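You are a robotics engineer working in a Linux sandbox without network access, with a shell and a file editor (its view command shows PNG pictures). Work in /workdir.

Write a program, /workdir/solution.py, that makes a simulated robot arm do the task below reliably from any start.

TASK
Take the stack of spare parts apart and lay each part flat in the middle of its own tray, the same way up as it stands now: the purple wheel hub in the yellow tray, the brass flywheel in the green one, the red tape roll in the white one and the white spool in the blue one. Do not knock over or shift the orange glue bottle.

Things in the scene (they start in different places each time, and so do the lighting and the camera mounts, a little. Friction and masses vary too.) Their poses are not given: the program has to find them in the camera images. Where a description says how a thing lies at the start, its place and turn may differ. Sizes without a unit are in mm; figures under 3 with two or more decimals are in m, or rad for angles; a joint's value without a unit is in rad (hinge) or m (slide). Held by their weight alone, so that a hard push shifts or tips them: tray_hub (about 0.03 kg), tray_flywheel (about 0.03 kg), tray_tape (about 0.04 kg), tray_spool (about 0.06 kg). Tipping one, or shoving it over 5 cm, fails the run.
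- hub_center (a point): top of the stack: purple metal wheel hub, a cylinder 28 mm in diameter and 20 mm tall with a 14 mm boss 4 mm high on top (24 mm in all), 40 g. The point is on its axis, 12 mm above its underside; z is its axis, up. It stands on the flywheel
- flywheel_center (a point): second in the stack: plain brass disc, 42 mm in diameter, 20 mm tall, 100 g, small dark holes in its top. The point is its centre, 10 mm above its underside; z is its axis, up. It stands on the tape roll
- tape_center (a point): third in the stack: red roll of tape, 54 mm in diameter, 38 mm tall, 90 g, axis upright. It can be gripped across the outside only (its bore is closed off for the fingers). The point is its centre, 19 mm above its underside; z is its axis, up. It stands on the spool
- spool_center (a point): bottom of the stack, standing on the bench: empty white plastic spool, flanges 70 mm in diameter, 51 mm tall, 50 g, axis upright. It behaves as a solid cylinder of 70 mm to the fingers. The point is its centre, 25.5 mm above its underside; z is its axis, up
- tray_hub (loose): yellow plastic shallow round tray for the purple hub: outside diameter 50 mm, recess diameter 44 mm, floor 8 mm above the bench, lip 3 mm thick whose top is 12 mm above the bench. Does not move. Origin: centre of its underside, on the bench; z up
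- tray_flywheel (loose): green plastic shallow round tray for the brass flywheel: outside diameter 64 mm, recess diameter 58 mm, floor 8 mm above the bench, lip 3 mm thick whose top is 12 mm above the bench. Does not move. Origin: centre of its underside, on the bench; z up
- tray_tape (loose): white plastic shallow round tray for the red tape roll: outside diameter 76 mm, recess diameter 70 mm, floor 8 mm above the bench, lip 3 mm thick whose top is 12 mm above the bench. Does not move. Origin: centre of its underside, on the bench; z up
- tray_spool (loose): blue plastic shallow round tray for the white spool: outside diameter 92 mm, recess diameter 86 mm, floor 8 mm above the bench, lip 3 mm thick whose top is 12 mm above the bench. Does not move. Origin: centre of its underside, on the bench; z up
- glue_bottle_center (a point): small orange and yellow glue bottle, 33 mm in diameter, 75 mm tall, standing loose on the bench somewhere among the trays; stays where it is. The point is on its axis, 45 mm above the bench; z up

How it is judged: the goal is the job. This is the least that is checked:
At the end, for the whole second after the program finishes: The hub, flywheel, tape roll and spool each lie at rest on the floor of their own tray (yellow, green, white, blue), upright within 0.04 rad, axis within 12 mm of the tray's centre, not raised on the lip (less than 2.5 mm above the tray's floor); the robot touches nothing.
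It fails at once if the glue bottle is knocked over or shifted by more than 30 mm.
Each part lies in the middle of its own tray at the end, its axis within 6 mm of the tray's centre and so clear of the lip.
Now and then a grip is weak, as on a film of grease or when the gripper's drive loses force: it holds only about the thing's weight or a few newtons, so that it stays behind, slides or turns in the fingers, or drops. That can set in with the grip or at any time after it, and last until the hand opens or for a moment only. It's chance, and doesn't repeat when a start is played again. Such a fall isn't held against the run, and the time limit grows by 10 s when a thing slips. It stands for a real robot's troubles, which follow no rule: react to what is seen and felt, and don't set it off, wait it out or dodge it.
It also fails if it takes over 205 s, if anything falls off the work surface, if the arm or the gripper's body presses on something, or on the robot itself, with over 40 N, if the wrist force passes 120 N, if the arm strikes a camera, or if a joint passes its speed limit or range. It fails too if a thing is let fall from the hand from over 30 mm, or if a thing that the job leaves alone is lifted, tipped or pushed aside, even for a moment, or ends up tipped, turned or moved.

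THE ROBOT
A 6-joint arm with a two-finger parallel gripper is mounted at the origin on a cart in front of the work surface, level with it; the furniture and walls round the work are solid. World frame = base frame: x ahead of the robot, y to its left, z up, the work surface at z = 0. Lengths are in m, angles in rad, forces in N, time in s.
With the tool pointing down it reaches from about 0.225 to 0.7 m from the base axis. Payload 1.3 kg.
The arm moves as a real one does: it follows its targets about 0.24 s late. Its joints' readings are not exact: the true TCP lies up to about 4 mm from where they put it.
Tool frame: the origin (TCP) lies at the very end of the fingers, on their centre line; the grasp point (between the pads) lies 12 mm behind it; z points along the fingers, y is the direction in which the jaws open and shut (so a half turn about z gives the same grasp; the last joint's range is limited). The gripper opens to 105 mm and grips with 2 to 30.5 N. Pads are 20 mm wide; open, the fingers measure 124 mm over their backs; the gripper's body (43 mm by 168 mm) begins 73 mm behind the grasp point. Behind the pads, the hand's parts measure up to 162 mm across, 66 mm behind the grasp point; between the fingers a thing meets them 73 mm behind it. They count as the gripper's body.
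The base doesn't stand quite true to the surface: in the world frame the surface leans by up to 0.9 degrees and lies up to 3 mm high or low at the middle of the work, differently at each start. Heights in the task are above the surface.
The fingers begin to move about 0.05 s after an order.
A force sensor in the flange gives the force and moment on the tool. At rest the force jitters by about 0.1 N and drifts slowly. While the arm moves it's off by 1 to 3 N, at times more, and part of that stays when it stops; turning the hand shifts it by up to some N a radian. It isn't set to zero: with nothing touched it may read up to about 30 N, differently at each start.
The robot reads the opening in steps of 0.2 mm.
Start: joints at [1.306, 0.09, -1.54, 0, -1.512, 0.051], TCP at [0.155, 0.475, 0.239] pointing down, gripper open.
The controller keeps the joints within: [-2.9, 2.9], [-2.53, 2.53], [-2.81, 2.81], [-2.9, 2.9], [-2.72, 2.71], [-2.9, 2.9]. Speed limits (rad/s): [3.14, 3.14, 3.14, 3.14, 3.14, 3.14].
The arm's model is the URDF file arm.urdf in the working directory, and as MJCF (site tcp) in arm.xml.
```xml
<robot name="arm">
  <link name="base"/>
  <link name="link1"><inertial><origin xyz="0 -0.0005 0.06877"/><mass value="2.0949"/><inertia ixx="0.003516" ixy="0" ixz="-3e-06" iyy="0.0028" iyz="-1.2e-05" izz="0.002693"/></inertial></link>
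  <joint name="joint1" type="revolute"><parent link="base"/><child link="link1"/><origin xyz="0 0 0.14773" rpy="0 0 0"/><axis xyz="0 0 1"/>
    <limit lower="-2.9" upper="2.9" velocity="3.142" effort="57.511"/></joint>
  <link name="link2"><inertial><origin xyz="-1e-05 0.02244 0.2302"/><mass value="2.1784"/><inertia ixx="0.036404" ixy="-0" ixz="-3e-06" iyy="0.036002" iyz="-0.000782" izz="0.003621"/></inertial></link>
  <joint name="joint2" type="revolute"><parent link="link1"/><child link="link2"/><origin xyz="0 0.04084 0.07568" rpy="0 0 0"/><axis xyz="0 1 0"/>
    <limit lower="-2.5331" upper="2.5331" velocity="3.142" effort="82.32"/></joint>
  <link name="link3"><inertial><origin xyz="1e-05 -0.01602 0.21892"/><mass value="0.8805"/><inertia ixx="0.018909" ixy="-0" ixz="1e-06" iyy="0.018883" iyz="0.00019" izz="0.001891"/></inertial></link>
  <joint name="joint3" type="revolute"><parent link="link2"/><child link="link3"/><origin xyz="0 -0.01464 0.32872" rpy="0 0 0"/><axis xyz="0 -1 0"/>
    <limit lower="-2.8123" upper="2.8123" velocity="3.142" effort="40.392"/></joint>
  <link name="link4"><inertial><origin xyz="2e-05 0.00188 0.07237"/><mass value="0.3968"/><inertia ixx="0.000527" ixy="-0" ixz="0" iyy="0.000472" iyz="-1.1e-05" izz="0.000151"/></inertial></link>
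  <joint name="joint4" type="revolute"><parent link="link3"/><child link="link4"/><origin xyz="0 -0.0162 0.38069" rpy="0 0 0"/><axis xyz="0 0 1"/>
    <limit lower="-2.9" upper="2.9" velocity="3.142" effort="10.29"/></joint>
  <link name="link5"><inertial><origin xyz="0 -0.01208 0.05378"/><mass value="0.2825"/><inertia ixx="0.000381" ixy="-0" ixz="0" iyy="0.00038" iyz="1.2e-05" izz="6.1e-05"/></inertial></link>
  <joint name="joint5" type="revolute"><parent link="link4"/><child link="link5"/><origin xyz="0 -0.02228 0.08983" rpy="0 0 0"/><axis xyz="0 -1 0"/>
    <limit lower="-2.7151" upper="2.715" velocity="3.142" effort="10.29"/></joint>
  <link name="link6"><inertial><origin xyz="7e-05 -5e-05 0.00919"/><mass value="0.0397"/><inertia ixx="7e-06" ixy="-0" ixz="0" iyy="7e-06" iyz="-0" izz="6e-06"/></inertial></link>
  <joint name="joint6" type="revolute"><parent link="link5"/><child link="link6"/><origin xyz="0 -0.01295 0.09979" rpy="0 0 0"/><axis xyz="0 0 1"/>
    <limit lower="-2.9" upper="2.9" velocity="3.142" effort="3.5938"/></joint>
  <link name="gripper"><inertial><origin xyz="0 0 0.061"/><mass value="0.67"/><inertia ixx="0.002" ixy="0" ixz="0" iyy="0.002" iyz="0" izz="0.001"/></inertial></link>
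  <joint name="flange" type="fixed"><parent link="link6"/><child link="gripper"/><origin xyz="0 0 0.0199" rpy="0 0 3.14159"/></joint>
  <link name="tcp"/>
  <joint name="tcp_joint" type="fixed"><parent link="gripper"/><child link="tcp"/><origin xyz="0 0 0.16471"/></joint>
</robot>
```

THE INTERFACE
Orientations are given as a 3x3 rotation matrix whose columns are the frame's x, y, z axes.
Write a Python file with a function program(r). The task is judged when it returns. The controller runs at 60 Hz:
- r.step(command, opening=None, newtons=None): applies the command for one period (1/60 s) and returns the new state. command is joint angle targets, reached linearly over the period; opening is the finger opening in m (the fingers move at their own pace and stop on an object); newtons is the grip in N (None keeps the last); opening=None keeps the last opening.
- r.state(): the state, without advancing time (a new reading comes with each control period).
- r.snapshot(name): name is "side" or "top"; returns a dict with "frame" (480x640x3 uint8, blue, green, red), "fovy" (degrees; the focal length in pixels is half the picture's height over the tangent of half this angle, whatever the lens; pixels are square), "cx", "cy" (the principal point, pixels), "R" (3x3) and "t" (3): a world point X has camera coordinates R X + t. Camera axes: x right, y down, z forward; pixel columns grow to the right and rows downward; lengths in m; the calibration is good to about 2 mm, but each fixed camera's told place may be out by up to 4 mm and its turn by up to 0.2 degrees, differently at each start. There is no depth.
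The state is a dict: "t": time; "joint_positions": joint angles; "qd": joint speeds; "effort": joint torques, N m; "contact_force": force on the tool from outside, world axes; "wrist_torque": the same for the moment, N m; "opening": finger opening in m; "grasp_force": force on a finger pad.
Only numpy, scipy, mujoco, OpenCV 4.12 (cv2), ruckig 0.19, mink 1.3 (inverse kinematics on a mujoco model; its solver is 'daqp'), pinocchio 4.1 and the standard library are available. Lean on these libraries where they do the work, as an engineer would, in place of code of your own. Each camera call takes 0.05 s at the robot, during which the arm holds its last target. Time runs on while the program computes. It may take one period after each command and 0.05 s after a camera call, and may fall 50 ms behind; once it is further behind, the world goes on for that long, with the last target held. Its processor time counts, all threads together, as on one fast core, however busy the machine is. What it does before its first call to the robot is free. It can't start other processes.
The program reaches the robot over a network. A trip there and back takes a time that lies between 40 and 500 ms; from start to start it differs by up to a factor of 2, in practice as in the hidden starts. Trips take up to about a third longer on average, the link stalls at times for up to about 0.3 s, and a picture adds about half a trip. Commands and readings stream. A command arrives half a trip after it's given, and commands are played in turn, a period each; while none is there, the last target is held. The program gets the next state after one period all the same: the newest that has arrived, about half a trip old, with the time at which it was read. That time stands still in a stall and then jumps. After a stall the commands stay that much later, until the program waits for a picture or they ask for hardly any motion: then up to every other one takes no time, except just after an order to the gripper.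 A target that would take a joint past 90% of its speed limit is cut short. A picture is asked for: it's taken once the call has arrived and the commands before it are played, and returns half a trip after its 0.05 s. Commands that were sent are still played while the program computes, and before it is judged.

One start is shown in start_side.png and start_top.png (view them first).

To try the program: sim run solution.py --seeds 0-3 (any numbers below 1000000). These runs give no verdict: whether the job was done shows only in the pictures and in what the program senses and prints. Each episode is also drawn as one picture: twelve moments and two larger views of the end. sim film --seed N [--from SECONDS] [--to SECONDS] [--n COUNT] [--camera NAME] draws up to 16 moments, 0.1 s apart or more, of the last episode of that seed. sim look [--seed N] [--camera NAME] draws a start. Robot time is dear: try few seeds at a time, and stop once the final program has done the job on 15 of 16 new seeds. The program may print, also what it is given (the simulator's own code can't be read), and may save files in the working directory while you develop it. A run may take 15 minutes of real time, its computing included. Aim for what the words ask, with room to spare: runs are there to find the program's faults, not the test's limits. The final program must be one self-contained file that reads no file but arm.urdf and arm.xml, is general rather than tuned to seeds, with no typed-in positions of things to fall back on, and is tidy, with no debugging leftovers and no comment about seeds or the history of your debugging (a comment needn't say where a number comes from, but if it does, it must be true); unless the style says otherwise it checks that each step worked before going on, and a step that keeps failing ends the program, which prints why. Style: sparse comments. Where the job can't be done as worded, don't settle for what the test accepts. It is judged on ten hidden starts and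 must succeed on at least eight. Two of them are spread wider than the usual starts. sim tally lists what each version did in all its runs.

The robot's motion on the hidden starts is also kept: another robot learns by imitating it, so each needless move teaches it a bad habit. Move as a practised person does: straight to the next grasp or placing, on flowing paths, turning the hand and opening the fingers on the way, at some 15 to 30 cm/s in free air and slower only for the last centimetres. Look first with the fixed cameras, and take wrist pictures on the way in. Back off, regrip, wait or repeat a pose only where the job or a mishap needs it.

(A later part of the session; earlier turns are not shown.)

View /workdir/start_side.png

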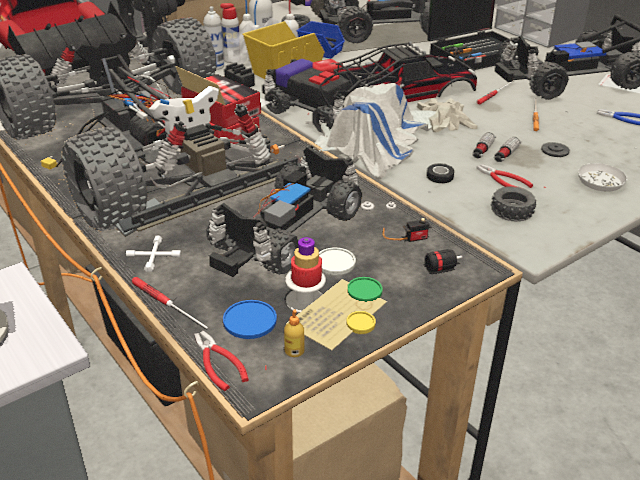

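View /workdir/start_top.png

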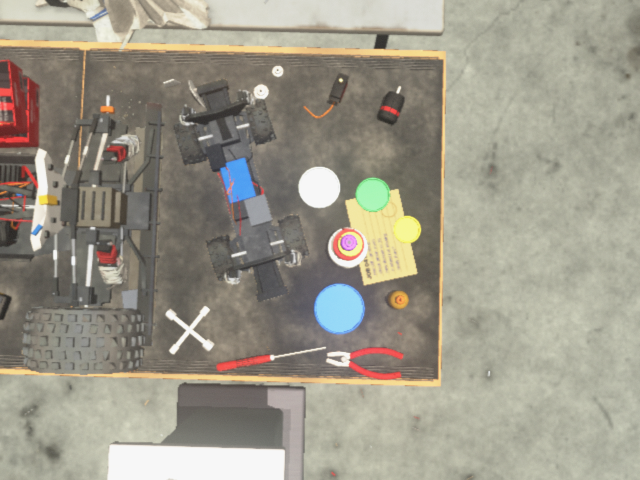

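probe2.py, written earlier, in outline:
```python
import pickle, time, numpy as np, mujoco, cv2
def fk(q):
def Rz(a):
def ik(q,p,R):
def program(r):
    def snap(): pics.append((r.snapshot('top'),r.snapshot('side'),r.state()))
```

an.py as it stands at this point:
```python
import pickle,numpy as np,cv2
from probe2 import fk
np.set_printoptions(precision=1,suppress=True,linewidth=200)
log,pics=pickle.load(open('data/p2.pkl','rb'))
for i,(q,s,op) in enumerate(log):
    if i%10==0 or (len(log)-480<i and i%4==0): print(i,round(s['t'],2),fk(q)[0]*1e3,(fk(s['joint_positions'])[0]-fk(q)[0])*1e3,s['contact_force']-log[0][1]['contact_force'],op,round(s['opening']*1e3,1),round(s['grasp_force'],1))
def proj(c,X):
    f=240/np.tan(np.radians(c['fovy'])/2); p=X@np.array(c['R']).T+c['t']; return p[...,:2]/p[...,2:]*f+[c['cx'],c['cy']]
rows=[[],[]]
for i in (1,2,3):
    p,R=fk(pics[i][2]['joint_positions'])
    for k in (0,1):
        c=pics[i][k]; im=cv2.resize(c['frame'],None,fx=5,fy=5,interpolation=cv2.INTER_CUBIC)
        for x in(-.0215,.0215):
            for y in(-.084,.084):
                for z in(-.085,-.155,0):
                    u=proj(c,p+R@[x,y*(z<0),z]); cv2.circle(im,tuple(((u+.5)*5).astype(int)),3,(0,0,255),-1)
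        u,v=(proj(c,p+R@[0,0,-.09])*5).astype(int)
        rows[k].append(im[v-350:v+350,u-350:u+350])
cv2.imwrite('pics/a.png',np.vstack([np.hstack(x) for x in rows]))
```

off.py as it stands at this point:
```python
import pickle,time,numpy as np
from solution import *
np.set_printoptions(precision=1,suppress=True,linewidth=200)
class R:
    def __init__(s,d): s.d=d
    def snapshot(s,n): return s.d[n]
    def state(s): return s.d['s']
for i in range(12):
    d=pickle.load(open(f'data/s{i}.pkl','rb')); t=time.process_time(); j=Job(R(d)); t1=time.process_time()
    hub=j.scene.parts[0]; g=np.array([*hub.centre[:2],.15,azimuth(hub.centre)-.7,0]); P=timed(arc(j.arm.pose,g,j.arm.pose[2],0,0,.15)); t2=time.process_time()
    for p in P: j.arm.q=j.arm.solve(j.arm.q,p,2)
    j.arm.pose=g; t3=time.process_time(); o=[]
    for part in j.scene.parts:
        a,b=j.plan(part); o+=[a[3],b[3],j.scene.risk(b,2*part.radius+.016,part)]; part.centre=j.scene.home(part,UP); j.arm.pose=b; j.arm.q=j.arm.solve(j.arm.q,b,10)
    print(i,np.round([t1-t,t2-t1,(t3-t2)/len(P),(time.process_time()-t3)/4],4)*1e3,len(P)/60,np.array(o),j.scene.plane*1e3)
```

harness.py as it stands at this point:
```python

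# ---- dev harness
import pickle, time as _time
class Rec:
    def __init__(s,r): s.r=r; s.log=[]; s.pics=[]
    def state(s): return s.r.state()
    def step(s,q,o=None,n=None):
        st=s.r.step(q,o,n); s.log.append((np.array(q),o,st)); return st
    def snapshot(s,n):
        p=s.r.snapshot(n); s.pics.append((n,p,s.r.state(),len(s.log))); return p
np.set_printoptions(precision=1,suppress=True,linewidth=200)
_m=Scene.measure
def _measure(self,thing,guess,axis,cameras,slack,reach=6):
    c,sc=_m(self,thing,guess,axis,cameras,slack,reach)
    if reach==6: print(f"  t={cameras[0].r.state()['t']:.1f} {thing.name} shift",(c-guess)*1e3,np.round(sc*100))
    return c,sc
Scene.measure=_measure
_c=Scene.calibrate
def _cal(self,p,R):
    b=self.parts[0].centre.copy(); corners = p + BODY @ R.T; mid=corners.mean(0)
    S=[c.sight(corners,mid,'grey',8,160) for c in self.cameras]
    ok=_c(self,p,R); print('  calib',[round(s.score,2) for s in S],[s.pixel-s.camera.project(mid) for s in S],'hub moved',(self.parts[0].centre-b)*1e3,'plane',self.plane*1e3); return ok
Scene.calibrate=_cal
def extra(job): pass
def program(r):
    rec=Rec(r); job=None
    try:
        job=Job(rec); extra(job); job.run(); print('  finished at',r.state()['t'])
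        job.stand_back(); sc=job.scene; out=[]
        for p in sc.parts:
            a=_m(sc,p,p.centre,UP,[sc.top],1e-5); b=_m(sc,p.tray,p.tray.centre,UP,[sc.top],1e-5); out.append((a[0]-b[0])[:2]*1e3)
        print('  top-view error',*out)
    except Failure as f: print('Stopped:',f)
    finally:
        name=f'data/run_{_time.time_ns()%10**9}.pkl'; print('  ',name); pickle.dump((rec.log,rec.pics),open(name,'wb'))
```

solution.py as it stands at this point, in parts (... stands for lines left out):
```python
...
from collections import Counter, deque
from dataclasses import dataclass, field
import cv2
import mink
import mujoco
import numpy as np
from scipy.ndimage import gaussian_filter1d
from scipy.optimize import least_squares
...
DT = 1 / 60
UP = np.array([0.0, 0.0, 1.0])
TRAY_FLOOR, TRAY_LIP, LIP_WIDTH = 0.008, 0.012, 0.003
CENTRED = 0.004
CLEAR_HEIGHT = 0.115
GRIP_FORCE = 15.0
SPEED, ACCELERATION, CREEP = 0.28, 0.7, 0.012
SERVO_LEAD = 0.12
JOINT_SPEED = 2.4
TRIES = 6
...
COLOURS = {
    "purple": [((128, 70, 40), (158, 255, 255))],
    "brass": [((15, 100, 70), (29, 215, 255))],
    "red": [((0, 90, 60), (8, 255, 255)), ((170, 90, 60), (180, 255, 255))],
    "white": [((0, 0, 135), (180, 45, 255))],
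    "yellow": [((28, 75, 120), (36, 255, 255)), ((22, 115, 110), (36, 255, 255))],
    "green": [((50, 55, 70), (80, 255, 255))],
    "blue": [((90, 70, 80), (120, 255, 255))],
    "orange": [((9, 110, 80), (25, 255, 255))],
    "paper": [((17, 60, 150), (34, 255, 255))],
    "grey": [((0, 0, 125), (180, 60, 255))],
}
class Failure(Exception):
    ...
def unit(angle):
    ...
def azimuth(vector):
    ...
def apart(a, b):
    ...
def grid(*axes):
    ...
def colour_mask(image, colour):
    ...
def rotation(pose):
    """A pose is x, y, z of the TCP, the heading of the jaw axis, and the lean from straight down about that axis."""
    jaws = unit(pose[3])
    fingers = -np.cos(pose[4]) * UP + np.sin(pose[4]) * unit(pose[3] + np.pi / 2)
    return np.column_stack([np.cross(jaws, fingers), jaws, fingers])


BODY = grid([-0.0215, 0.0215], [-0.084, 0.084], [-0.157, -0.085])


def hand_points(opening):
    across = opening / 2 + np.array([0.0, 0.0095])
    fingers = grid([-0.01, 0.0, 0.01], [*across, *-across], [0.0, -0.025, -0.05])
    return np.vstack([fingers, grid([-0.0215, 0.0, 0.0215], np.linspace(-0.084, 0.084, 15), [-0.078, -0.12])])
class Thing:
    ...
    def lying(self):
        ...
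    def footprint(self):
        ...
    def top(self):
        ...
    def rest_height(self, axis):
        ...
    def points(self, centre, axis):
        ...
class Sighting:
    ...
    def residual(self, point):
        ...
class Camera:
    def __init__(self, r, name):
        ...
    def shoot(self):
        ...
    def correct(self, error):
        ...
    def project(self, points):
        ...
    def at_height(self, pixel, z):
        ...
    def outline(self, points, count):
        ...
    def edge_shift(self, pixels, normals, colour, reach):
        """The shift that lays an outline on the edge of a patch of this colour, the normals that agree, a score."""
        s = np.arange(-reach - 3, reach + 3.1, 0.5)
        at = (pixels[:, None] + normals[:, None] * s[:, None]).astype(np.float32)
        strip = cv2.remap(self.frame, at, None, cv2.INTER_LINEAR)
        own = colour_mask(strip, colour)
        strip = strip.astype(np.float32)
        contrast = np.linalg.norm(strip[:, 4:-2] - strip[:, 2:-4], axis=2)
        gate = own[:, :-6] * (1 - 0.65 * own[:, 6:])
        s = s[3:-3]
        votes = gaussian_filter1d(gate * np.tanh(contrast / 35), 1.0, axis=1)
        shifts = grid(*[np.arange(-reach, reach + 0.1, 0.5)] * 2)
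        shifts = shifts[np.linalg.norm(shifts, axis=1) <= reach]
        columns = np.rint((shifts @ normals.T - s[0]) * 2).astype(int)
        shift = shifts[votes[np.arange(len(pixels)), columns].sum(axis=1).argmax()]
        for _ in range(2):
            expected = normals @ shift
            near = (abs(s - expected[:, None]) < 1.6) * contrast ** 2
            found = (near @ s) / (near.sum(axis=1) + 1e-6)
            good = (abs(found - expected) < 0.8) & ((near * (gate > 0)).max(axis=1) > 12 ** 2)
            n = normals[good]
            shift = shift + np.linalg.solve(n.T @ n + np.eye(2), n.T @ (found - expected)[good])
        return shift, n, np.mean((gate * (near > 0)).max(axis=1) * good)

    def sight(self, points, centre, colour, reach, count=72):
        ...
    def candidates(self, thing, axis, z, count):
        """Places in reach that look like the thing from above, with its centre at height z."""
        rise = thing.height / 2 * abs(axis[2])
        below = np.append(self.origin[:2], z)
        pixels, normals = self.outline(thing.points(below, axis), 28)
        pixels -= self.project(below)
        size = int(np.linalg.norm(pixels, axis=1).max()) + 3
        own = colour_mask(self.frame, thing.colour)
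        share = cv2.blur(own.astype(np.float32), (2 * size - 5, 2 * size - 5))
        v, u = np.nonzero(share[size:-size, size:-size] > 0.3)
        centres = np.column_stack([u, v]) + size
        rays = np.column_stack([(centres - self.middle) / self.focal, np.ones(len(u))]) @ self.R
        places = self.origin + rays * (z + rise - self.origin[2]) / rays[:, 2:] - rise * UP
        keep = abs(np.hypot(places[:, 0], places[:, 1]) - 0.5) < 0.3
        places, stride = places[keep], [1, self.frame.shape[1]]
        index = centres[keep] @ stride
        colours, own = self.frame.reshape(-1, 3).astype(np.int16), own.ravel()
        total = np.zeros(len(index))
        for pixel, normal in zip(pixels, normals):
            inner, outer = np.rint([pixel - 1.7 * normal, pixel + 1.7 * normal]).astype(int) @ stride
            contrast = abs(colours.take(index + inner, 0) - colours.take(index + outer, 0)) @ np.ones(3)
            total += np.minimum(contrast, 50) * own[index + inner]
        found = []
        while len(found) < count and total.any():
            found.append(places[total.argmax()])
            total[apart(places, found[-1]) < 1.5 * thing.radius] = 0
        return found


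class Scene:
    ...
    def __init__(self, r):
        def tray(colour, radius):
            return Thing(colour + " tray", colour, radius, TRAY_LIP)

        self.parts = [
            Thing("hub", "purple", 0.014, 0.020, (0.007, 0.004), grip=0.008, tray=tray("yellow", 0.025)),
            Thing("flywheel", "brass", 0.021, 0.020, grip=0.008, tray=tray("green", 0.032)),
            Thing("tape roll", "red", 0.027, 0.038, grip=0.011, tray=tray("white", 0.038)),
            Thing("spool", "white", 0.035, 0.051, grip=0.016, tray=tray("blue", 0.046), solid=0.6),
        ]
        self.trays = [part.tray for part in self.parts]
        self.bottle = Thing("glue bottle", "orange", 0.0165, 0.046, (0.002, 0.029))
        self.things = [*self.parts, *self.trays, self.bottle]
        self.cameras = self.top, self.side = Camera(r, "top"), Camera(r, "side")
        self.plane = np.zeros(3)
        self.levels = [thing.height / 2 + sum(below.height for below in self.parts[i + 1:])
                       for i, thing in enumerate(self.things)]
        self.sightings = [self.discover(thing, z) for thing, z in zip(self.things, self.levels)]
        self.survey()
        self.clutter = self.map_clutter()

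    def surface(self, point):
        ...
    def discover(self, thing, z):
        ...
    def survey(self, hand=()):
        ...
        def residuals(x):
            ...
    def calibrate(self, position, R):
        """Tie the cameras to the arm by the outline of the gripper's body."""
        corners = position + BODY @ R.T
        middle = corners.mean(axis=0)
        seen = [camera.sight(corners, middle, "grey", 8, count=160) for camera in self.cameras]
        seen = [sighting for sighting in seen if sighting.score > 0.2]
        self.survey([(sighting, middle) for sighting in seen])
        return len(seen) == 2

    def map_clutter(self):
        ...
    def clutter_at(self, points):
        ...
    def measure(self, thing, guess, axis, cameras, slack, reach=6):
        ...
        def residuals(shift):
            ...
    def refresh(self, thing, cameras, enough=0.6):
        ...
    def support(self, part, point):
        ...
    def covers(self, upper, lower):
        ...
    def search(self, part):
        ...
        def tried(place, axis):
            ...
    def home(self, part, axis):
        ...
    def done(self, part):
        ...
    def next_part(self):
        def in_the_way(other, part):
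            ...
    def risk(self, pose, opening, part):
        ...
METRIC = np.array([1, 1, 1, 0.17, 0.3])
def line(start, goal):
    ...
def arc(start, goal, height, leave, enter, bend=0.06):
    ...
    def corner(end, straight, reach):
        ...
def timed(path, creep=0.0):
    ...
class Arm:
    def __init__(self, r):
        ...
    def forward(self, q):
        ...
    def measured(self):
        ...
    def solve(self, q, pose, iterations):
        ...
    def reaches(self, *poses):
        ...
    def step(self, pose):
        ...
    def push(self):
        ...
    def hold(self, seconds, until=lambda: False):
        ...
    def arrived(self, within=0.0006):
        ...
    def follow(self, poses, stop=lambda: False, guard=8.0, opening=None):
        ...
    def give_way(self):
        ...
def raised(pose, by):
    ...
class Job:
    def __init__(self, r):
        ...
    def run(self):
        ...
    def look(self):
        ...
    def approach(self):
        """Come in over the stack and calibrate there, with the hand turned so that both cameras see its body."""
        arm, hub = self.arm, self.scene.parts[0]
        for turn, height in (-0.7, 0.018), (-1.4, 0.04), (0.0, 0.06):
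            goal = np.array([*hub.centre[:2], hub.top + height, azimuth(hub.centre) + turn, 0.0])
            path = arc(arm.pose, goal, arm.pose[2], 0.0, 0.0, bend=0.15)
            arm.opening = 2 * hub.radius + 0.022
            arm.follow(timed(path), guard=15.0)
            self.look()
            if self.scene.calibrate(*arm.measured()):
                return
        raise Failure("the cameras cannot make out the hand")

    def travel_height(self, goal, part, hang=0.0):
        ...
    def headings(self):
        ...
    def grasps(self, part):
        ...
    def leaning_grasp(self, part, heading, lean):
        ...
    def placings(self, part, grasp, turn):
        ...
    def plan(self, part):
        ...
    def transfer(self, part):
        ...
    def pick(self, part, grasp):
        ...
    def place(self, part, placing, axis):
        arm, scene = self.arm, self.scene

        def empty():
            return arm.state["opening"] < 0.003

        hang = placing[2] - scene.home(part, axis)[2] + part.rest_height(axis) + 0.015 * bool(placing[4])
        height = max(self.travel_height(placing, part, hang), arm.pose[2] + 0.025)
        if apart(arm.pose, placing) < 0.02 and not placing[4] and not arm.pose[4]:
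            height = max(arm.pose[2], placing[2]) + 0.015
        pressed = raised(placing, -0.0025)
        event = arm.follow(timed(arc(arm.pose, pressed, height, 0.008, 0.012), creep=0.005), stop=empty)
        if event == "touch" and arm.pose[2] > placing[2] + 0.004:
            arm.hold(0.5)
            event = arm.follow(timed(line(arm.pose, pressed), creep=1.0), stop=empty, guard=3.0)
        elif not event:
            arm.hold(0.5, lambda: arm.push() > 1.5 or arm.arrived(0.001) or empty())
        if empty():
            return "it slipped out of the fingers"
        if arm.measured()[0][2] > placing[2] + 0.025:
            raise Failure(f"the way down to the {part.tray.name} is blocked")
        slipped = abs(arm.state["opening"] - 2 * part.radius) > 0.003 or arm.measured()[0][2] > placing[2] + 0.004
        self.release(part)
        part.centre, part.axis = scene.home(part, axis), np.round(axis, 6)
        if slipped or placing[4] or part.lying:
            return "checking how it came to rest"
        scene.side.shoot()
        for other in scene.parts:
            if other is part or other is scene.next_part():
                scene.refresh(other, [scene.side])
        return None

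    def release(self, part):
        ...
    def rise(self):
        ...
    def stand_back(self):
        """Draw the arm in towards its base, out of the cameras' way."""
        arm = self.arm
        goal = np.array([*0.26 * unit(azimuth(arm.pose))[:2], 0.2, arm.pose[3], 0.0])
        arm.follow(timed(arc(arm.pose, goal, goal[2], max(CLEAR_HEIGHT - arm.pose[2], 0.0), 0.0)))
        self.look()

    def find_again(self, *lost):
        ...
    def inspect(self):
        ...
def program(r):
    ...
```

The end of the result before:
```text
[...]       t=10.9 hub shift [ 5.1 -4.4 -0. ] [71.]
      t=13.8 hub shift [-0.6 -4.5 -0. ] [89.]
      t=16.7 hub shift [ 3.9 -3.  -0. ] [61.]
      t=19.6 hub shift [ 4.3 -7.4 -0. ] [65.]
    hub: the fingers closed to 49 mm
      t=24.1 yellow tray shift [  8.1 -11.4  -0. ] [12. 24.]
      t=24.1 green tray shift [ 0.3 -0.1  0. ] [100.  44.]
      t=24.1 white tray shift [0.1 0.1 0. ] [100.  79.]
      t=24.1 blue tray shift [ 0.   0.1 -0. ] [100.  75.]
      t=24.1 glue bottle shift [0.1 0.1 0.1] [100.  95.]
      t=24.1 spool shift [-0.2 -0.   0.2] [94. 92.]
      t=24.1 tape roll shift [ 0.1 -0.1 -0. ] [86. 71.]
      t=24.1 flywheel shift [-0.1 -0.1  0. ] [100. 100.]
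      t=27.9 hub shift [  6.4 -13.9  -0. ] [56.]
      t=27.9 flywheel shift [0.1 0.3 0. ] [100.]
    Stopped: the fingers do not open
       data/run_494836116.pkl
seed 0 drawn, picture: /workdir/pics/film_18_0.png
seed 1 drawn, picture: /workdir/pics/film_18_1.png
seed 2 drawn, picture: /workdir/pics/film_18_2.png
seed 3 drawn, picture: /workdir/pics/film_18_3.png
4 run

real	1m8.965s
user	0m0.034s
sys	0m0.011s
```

```bash
cd /workdir; cat > an.py <<'E'
import pickle,sys,numpy as np,cv2
from solution import *
from probe2 import fk
np.set_printoptions(precision=1,suppress=True,linewidth=200)
class R:
    def __init__(s,p): s.p=p
    def snapshot(s,n): return s.p
ims=[]
for f in ('160808849','140841927','321035570','494836116'):
    log,pics=pickle.load(open(f'data/run_{f}.pkl','rb'))
    n,p,st,k=pics[3]; c=Camera(R(p),n); pos,Rm=fk(st['joint_positions'])
    cor=pos+BODY@Rm.T; s=c.sight(cor,cor.mean(0),'grey',8,160); sh=s.pixel-c.project(cor.mean(0))
    im=cv2.resize(c.frame,None,fx=6,fy=6,interpolation=cv2.INTER_CUBIC); o=st['opening']/2
    for X in np.vstack([BODY,grid([-.01,.01],[-o,o,o+.0095,-o-.0095],[0])]):
        cv2.circle(im,tuple(((c.project(pos+Rm@X)+sh+.5)*6).astype(int)),2,(0,0,255),-1)
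    u,v=(c.project(pos+Rm@[0,0,-.08])*6).astype(int); ims.append(im[v-420:v+380,u-420:u+420])
cv2.imwrite('pics/a.png',np.vstack([np.hstack(ims[:2]),np.hstack(ims[2:])]))
log,pics=pickle.load(open(f'data/run_160808849.pkl','rb'))
k=pics[4][3]
for i in range(k-110,k+10,3):
    q,o,s=log[i]; print(round(s['t'],2),fk(q)[0]*1e3,fk(s['joint_positions'])[0]*1e3,s['contact_force']-log[k-110][2]['contact_force'],o,round(s['opening']*1e3,1))
E
python an.py
```

View /workdir/pics/a.png

```text
8.29 [ 405.4 -330.2  116.5] [ 422.6 -233.2  133.5] [0. 0. 0.] 0.0 27.5
8.34 [ 404.9 -333.4  107.8] [ 421.8 -242.1  137.6] [-0.9 -0.5  1.7] 0.0 27.5
8.38 [ 404.4 -335.7   97.6] [ 420.9 -248.9  139.4] [-0.8 -0.9  0.4] 0.0 27.5
8.43 [ 404.2 -336.8   85.3] [ 419.1 -260.1  140.9] [-0.4 -0.7  1. ] 0.0 27.5
8.48 [ 404.1 -336.4   71.1] [ 416.7 -273.8  141.3] [-0.8 -0.9  1.4] 0.0 27.5
8.53 [ 404.3 -334.8   56.8] [ 414.5 -285.3  140.6] [-0.4 -0.1  0.4] 0.0 27.5
8.58 [ 404.6 -333.4   45.8] [ 412.3 -295.6  138.6] [-0.6 -0.7  0.1] 0.0 27.5
8.63 [ 404.8 -333.    38.6] [ 410.6 -304.8  135.4] [-0.4 -2.   0.1] 0.0 27.5
8.68 [ 405.  -333.    33.2] [ 409.5 -311.4  131.8] [-0.4 -1.6  0.5] 0.0 27.5
8.72 [ 405.1 -333.1   28.8] [ 408.4 -318.2  125.9] [ 0.2 -1.   1.7] 0.0 27.5
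8.78 [ 405.2 -333.1   25.1] [ 407.4 -324.4  117.1] [ 0.3 -0.7  0.7] 0.0 27.5
8.83 [ 405.2 -333.2   22. ] [ 407.7 -329.   109.2] [-0.8 -1.2  0.8] 0.0 27.5
8.88 [ 405.3 -333.2   19.5] [ 408.1 -332.5  100. ] [-0.7 -1.4  0.9] 0.0 27.5
8.93 [ 405.3 -333.2   17.3] [ 408.1 -334.3   89.1] [-2.1 -1.3  1.2] 0.0 27.5
8.98 [ 405.3 -333.3   15.5] [ 407.7 -334.9   77.8] [-1.  -1.5  1.5] 0.0 27.5
9.03 [ 405.3 -333.3   14. ] [ 407.4 -335.    67.2] [-0.5 -1.8  1.8] 0.0 27.5
9.08 [ 405.3 -333.3   13.2] [ 407.1 -335.    57.9] [-1.5 -1.5  0.9] 0.0 27.5
9.12 [ 405.4 -333.3   13.4] [ 407.1 -334.9   52.6] [-1.  -1.5  0.8] 0.0 27.5
9.17 [ 405.4 -333.3   13.6] [ 407.1 -334.9   45.5] [-0.3 -1.2  0.5] 0.0 27.5
9.22 [ 405.4 -333.3   13.4] [ 406.9 -334.8   39.4] [-0.9 -1.8  0.3] 0.0 27.5
9.27 [ 405.4 -333.3   12.8] [ 406.7 -334.6   34. ] [ 0.  -1.   0.9] 0.0 27.5
9.33 [ 405.4 -333.3   12.2] [ 406.3 -334.3   28. ] [-0.2 -0.9  0.3] 0.0 27.5
9.38 [ 405.4 -333.3   11.6] [ 406.  -334.2   24.4] [-0.4 -0.9  0.5] 0.0 27.5
9.44 [ 405.4 -333.3   11.1] [ 405.8 -334.    21. ] [-1.  -0.8  1.4] 0.0 27.5
9.45 [ 405.4 -333.3   10.9] [ 405.8 -334.    20.5] [-0.6 -1.   0.8] 0.0 27.5
9.52 [ 405.4 -333.3   10.8] [ 405.6 -333.8   17.8] [-0.7 -1.2  0.3] 0.0 27.5
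9.57 [ 405.4 -333.3   10.7] [ 405.5 -333.8   16.5] [-0.5 -1.1  0.9] 0.0 27.5
9.6 [ 405.4 -333.3   10.7] [ 405.5 -333.7   15.9] [-0.4 -1.3  1.2] 0.0 27.5
9.64 [ 405.4 -333.3   10.9] [ 405.5 -333.7   15.3] [-0.1 -1.5  0.9] 0.0 27.5
9.69 [ 405.4 -333.3   11. ] [ 405.6 -333.8   15. ] [-0.9 -0.4  4.9] 0.0 27.5
9.78 [ 405.4 -333.3   15.8] [ 406.  -334.2   14.9] [-2.  -0.1  8.3] 0.044 27.5
9.82 [ 405.3 -333.3   18.7] [ 406.2 -334.3   14.9] [-2.   0.3  9.5] 0.044 27.5
9.87 [ 405.4 -333.3   15.9] [ 406.3 -334.4   14.9] [-2.4  0.3 10.6] 0.044 27.5
9.92 [ 405.4 -333.3   15. ] [ 406.5 -334.5   14.9] [-2.5  0.6 11.9] 0.044 27.5
9.97 [ 405.4 -333.3   15. ] [ 406.6 -334.6   14.9] [-3.   0.4 12.1] 0.044 27.5
10.03 [ 405.4 -333.3   15. ] [ 406.7 -334.7   14.9] [-2.3 -0.4 11.7] 0.044 28.0
10.08 [ 405.4 -333.3   15. ] [ 407.4 -335.4   15.1] [ 0.7 -2.5  9.8] 0.044 34.0
10.51 [ 405.3 -333.1   15. ] [ 406.3 -334.6   14.9] [ 0.6 -2.2  6.8] 0.05 43.9
10.57 [ 405.2 -332.3   15. ] [ 406.3 -334.6   14.9] [ 0.3 -2.4  6.7] 0.05 43.9
10.62 [ 405.  -330.7   15. ] [ 406.3 -334.6   14.9] [ 0.4 -2.3  6.8] 0.05 43.9
```

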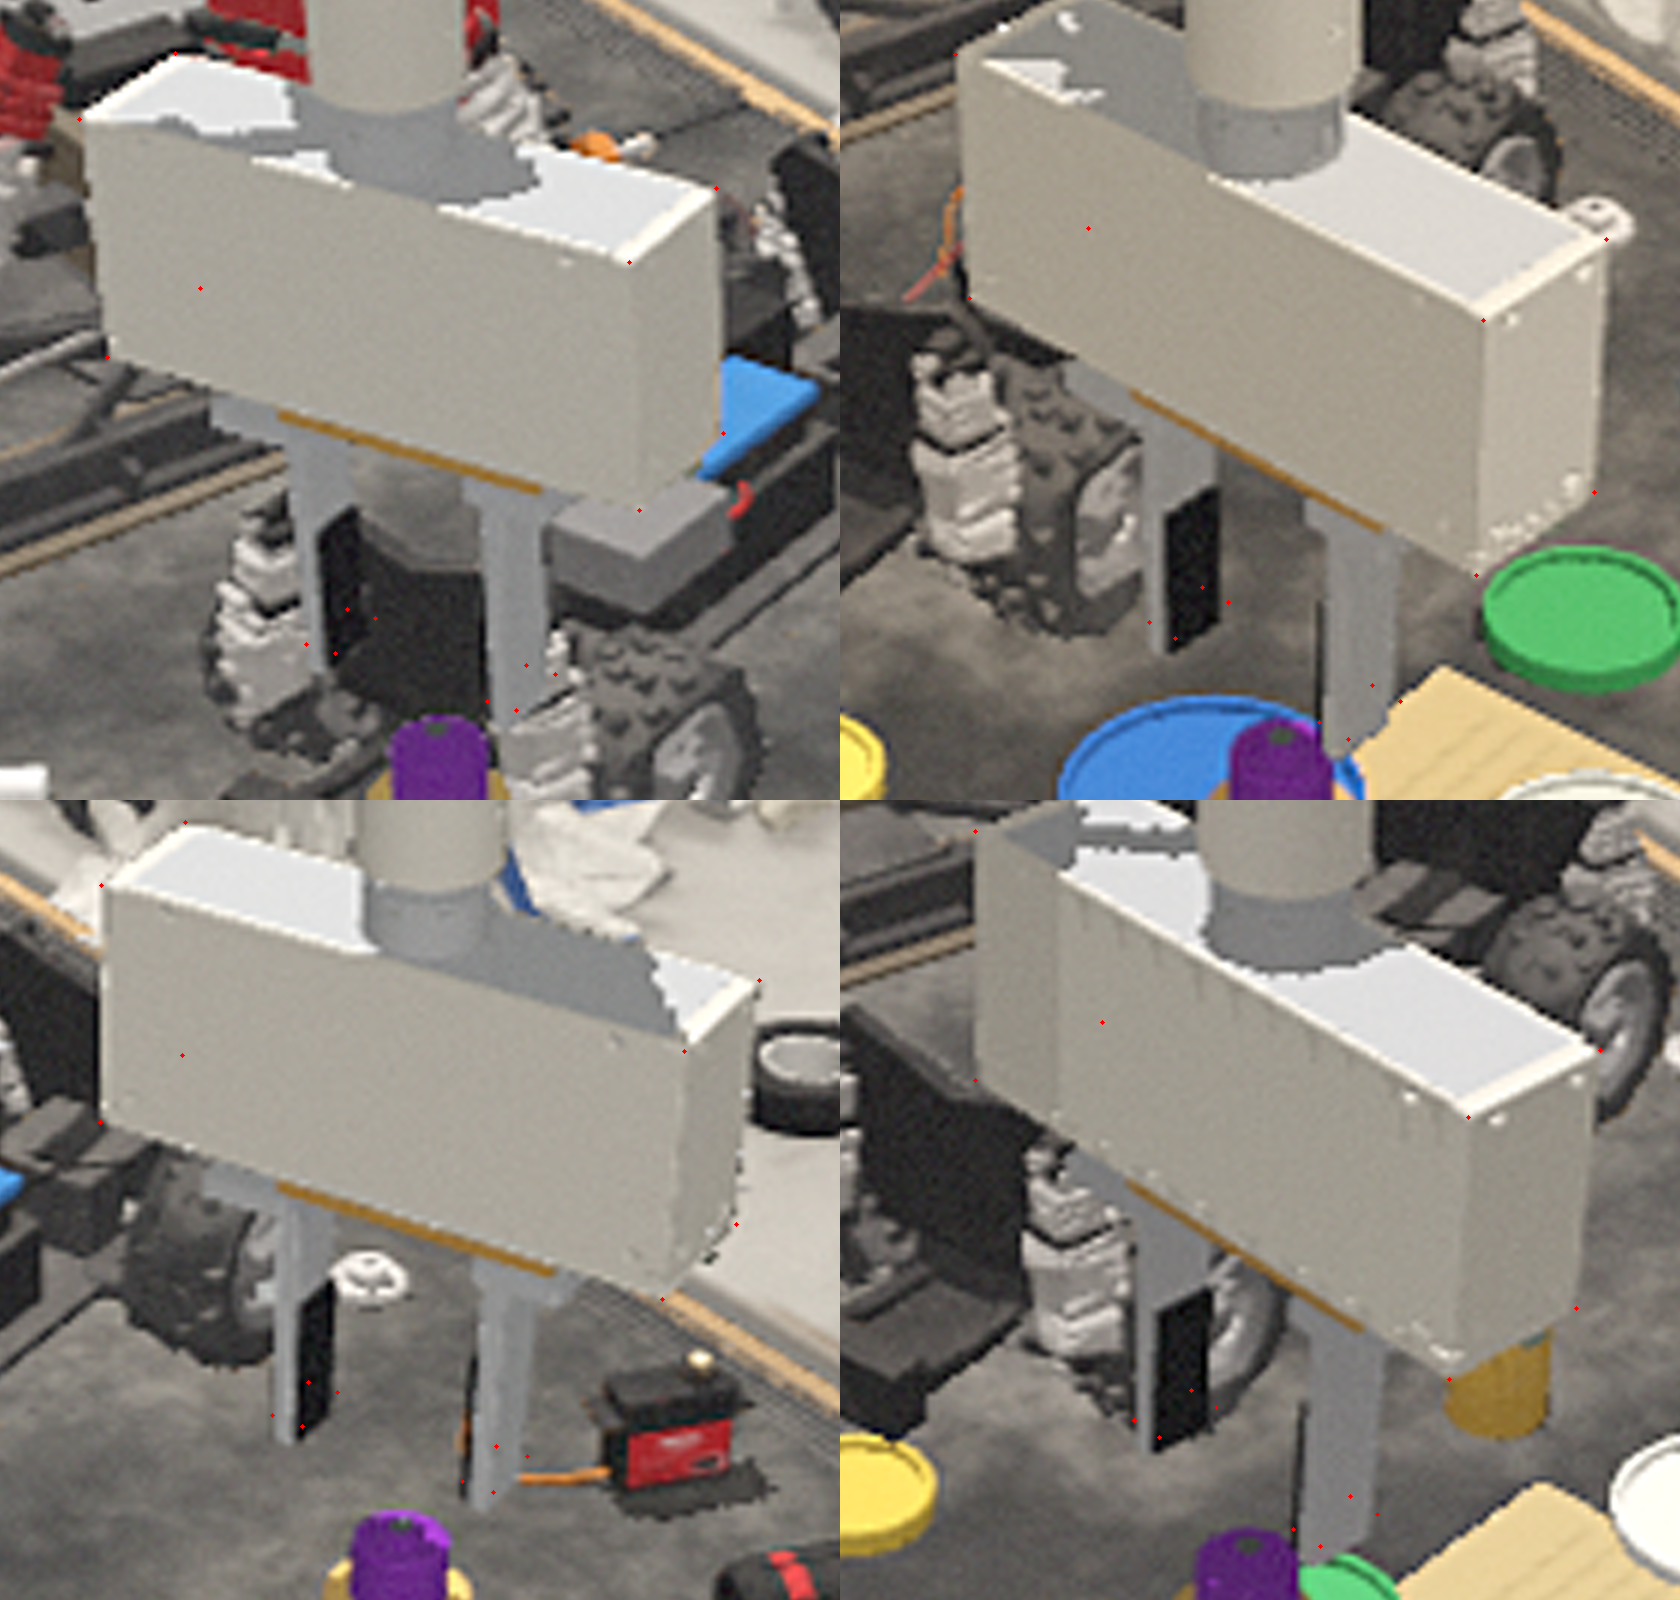

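```bash
cd /workdir; sed -i 's/\[-0.157, -0.085\]/[-0.1615, -0.091]/' solution.py; cat > an.py <<'E'
import pickle,sys,numpy as np,cv2
from solution import *
from probe2 import fk
np.set_printoptions(precision=1,suppress=True,linewidth=200)
class R:
    def __init__(s,p): s.p=p
    def snapshot(s,n): return s.p
rows=[]
for j in (2,3):
  ims=[]
  for f in sys.argv[1:]:
    log,pics=pickle.load(open(f'data/run_{f}.pkl','rb'))
    n,p,st,k=pics[j]; c=Camera(R(p),n); pos,Rm=fk(pics[3][2]['joint_positions']); print((fk(st['joint_positions'])[0]-pos)*1e3)
    cor=pos+BODY@Rm.T; s=c.sight(cor,cor.mean(0),'grey',8,160); sh=s.pixel-c.project(cor.mean(0)); print(n,sh,s.score,s.weight.ravel())
    im=cv2.resize(c.frame,None,fx=4,fy=4,interpolation=cv2.INTER_CUBIC); o=st['opening']/2
    for X in np.vstack([c.outline(cor,60)[0],c.project(pos+grid([-.01,.01],[-o,o],[0])@Rm.T)]):
        cv2.circle(im,tuple(((X+sh+.5)*4).astype(int)),1,(0,0,255),-1)
    u,v=(c.project(pos+Rm@[0,0,-.09])*4).astype(int); ims.append(im[v-270:v+270,u-270:u+270])
  rows.append(np.hstack(ims))
cv2.imwrite('pics/a.png',np.vstack(rows))
E
python an.py 160808849 140841927 321035570 494836116
```

View /workdir/pics/a.png

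```text
[ 0. -0.  0.]
top [-0.7 -1.4] 0.584375 [-1.6  0.7  1.4  3.1]
[ 0. -0.  0.]
top [0.3 1.5] 0.3928125 [-1.3  0.2  0.7  3.4]
[ 0.1 -0.   0.5]
top [-2.1 -5.3] 0.428125 [-1.5  0.7  1.2  2.9]
[ 0.  -0.   0.1]
top [2.1 0.2] 0.41781250000000003 [-2.   0.3  0.5  3.5]
[0. 0. 0.]
side [-1.9  0.8] 0.6915625000000001 [-2.3 -1.1 -1.4  3.1]
[0. 0. 0.]
side [1.4 1. ] 0.6312499999999999 [-1.6 -1.7 -2.4  2.3]
[0. 0. 0.]
side [-2.3 -2.6] 0.5349999999999999 [-2.5 -0.9 -1.1  3.2]
[0. 0. 0.]
side [0.1 0.6] 0.70375 [-1.9 -1.7 -2.2  2.6]
```

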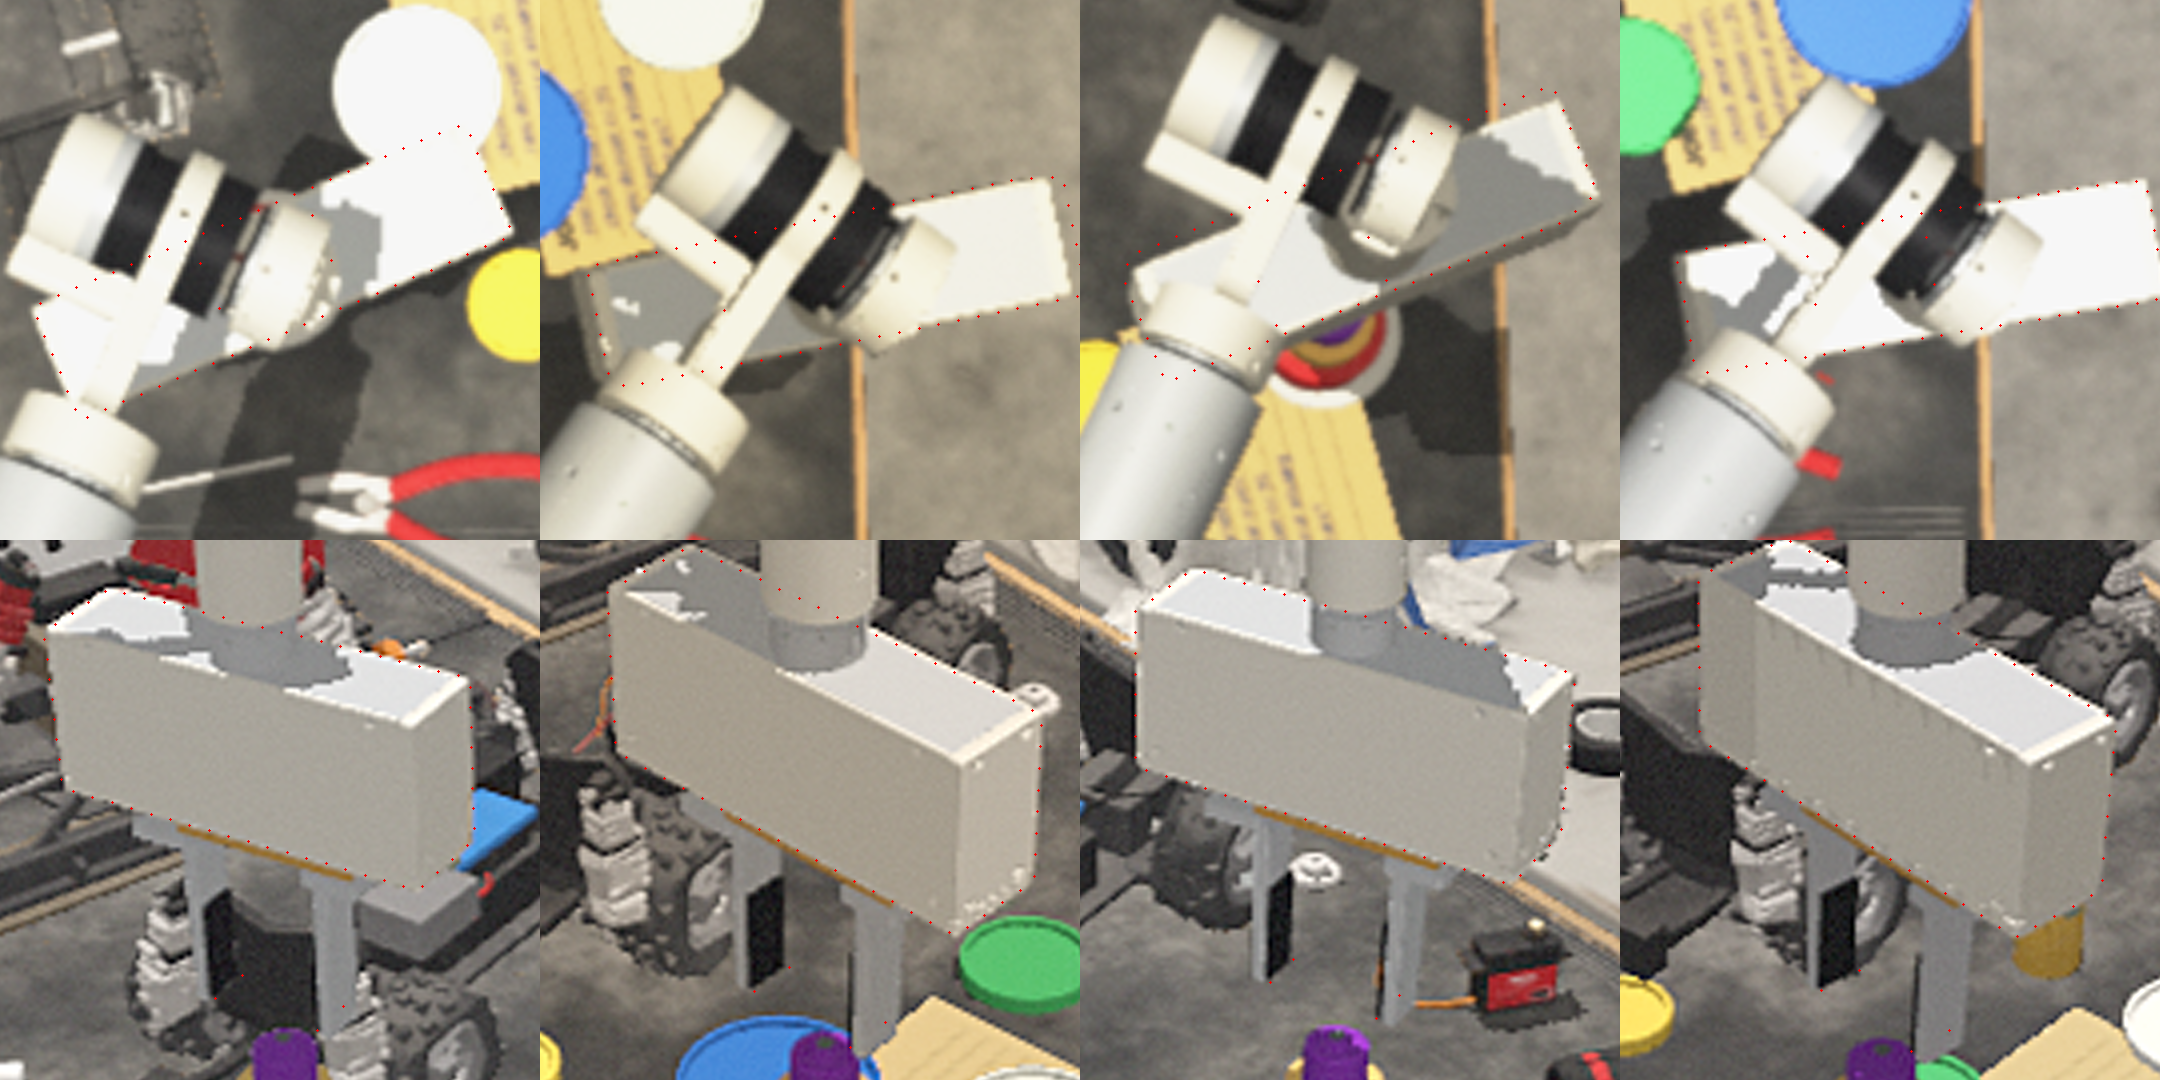

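```bash
cd /workdir; python - <<'E'
s=open('solution.py').read()
def rep(a,b):
    global s
    assert s.count(a)==1,a
    s=s.replace(a,b)
rep('''        """The shift that lays an outline on the edge of a patch of this colour, the normals that agree, a score."""''',
'''        """The shift that lays an outline on the edge of a patch, the normals that agree with it, and a score.

        Without a colour, the patch only has to be brighter than its surroundings.
        """''')
rep('''        own = colour_mask(strip, colour)
        strip = strip.astype(np.float32)
        contrast = np.linalg.norm(strip[:, 4:-2] - strip[:, 2:-4], axis=2)
        gate = own[:, :-6] * (1 - 0.65 * own[:, 6:])
''','''        change = strip[:, 4:-2].astype(np.float32) - strip[:, 2:-4]
        contrast = np.linalg.norm(change, axis=2)
        if colour:
            own = colour_mask(strip, colour)
            gate = own[:, :-6] * (1 - 0.65 * own[:, 6:])
        else:
            gate = colour_mask(strip, "grey")[:, :-6] * (change.sum(axis=2) < 0)
''')
rep('''        middle = corners.mean(axis=0)
        seen = [camera.sight(corners, middle, "grey", 8, count=160) for camera in self.cameras]
        seen = [sighting for sighting in seen if sighting.score > 0.2]
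        self.survey([(sighting, middle) for sighting in seen])
        return len(seen) == 2
''','''        lid = corners[corners[:, 2] > corners[:, 2].mean()]
        seen = [(camera.sight(points, points.mean(axis=0), colour, 8, count=160), points.mean(axis=0))
                for camera, points, colour in ((self.top, lid, None), (self.side, corners, "grey"))]
        if min(sighting.score for sighting, _ in seen) < 0.25:
            return False
        self.survey(seen)
        return True
''')
rep("grip=0.008, tray=tray(\"yellow\"","grip=0.009, tray=tray(\"yellow\"")
rep("grip=0.008, tray=tray(\"green\"","grip=0.009, tray=tray(\"green\"")
rep("raised(placing, -0.0025)","raised(placing, -0.0015)")
rep("creep=0.005","creep=0.004")
rep('''        for other in scene.parts:
            if other is part or other is scene.next_part():
                scene.refresh(other, [scene.side])
''','''        for thing in filter(None, [scene.next_part(), part.tray, part]):
            scene.refresh(thing, [scene.side])
''')
rep('''        self.look()
        unseen =''','''        self.look()
        for tray in scene.trays:
            scene.refresh(tray, scene.cameras)
        unseen =''')
rep('''        for pixel, normal in zip(pixels, normals):
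            inner, outer = np.rint([pixel - 1.7 * normal, pixel + 1.7 * normal]).astype(int) @ stride
            contrast = abs(colours.take(index + inner, 0) - colours.take(index + outer, 0)) @ np.ones(3)
            total += np.minimum(contrast, 50) * own[index + inner]
''','''        for first in 0, 2, 1, 3:
            for pixel, normal in zip(pixels[first::4], normals[first::4]):
                inner, outer = np.rint([pixel - 1.7 * normal, pixel + 1.7 * normal]).astype(int) @ stride
                contrast = abs(colours.take(index + inner, 0) - colours.take(index + outer, 0)) @ np.ones(3)
                total += np.minimum(contrast, 50) * own[index + inner]
            keep = total >= 0.3 * total.max(initial=0)
            places, index, total = places[keep], index[keep], total[keep]
''')
open('solution.py','w').write(s)
s=open('harness.py').read()
rep('''; corners = p + BODY @ R.T; mid=corners.mean(0)
    S=[c.sight(corners,mid,'grey',8,160) for c in self.cameras]''','''; corners = p + BODY @ R.T; PP=[corners[corners[:,2]>corners[:,2].mean()],corners]
    S=[c.sight(P,P.mean(0),k,8,160) for c,P,k in zip(self.cameras,PP,(None,'grey'))]''')
rep("[round(s.score,2) for s in S],[s.pixel-s.camera.project(mid) for s in S]","[int(s.score*100) for s in S],*[s.pixel-s.camera.project(P.mean(0)) for s,P in zip(S,PP)]")
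rep("def extra","""_r=Job.release
def _rel(self,part):
    a=self.arm; print(f"  release {part.name} push {a.push():.1f} err",(a.measured()[0]-a.pose[:3])*1e3,round(a.state['opening']*1e3,1),round(a.state['grasp_force'],1)); _r(self,part)
Job.release=_rel
def extra""")
rep("if reach==6: print","if reach==6 and (len(cameras)==1 or abs(c-guess).max()>.0015 or sc.max()<.7): print")
open('harness.py','w').write(s)
s=open('an.py').read()
rep("cor=pos+BODY@Rm.T; s=c.sight(cor,cor.mean(0),'grey',8,160)","cor=pos+BODY@Rm.T; cor=cor if j==3 else cor[cor[:,2]>cor[:,2].mean()]; s=c.sight(cor,cor.mean(0),'grey' if j==3 else None,8,160)")
open('an.py','w').write(s)
E
python an.py 160808849 140841927 321035570 494836116; python off.py | cut -c1-40
```

View /workdir/pics/a.png

```text
[ 0. -0.  0.]
top [-0.9 -1.5] 0.61875 [-1.6  0.7  1.3  3.1]
[ 0. -0.  0.]
top [-3.5  1.7] 0.6875 [-2.1  0.4  0.7  3.4]
[ 0.1 -0.   0.5]
top [-0.9 -2. ] 0.76875 [-1.8  0.7  1.4  3.6]
[ 0.  -0.   0.1]
top [ 2.  -0.1] 0.70625 [-2.   0.3  0.5  3.5]
[0. 0. 0.]
side [-1.9  0.8] 0.6915625000000001 [-2.3 -1.1 -1.4  3.1]
[0. 0. 0.]
side [1.4 1. ] 0.6312499999999999 [-1.6 -1.7 -2.4  2.3]
[0. 0. 0.]
side [-2.3 -2.6] 0.5349999999999999 [-2.5 -0.9 -1.1  3.2]
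[0. 0. 0.]
side [0.1 0.6] 0.70375 [-1.9 -1.7 -2.2  2.6]
0 [409.1   1.    0.5  36. ] 3.6166666666
1 [146.2   1.3   0.2  36. ] 4.2 [-1.4 -1
2 [387.9   0.8   0.5  36.6] 4.2833333333
3 [405.3  10.9   0.4  35.1] 4.15 [-1.4 -
4 [409.8   0.7   0.4  36. ] 4.2333333333
5 [365.    8.7   0.4  35.3] 3.6333333333
6 [492.9   0.7   0.2  38. ] 3.9666666666
7 [417.1   0.7   0.4  34.8] 4.1333333333
8 [397.2   0.8   0.5  35.6] 3.9333333333
9 [443.4   0.8   0.3  34.6] 4.2666666666
10 [390.5   0.7   0.5  35.2] 4.25 [-1.3 
11 [462.    0.7   0.3  34.8] 4.233333333
```

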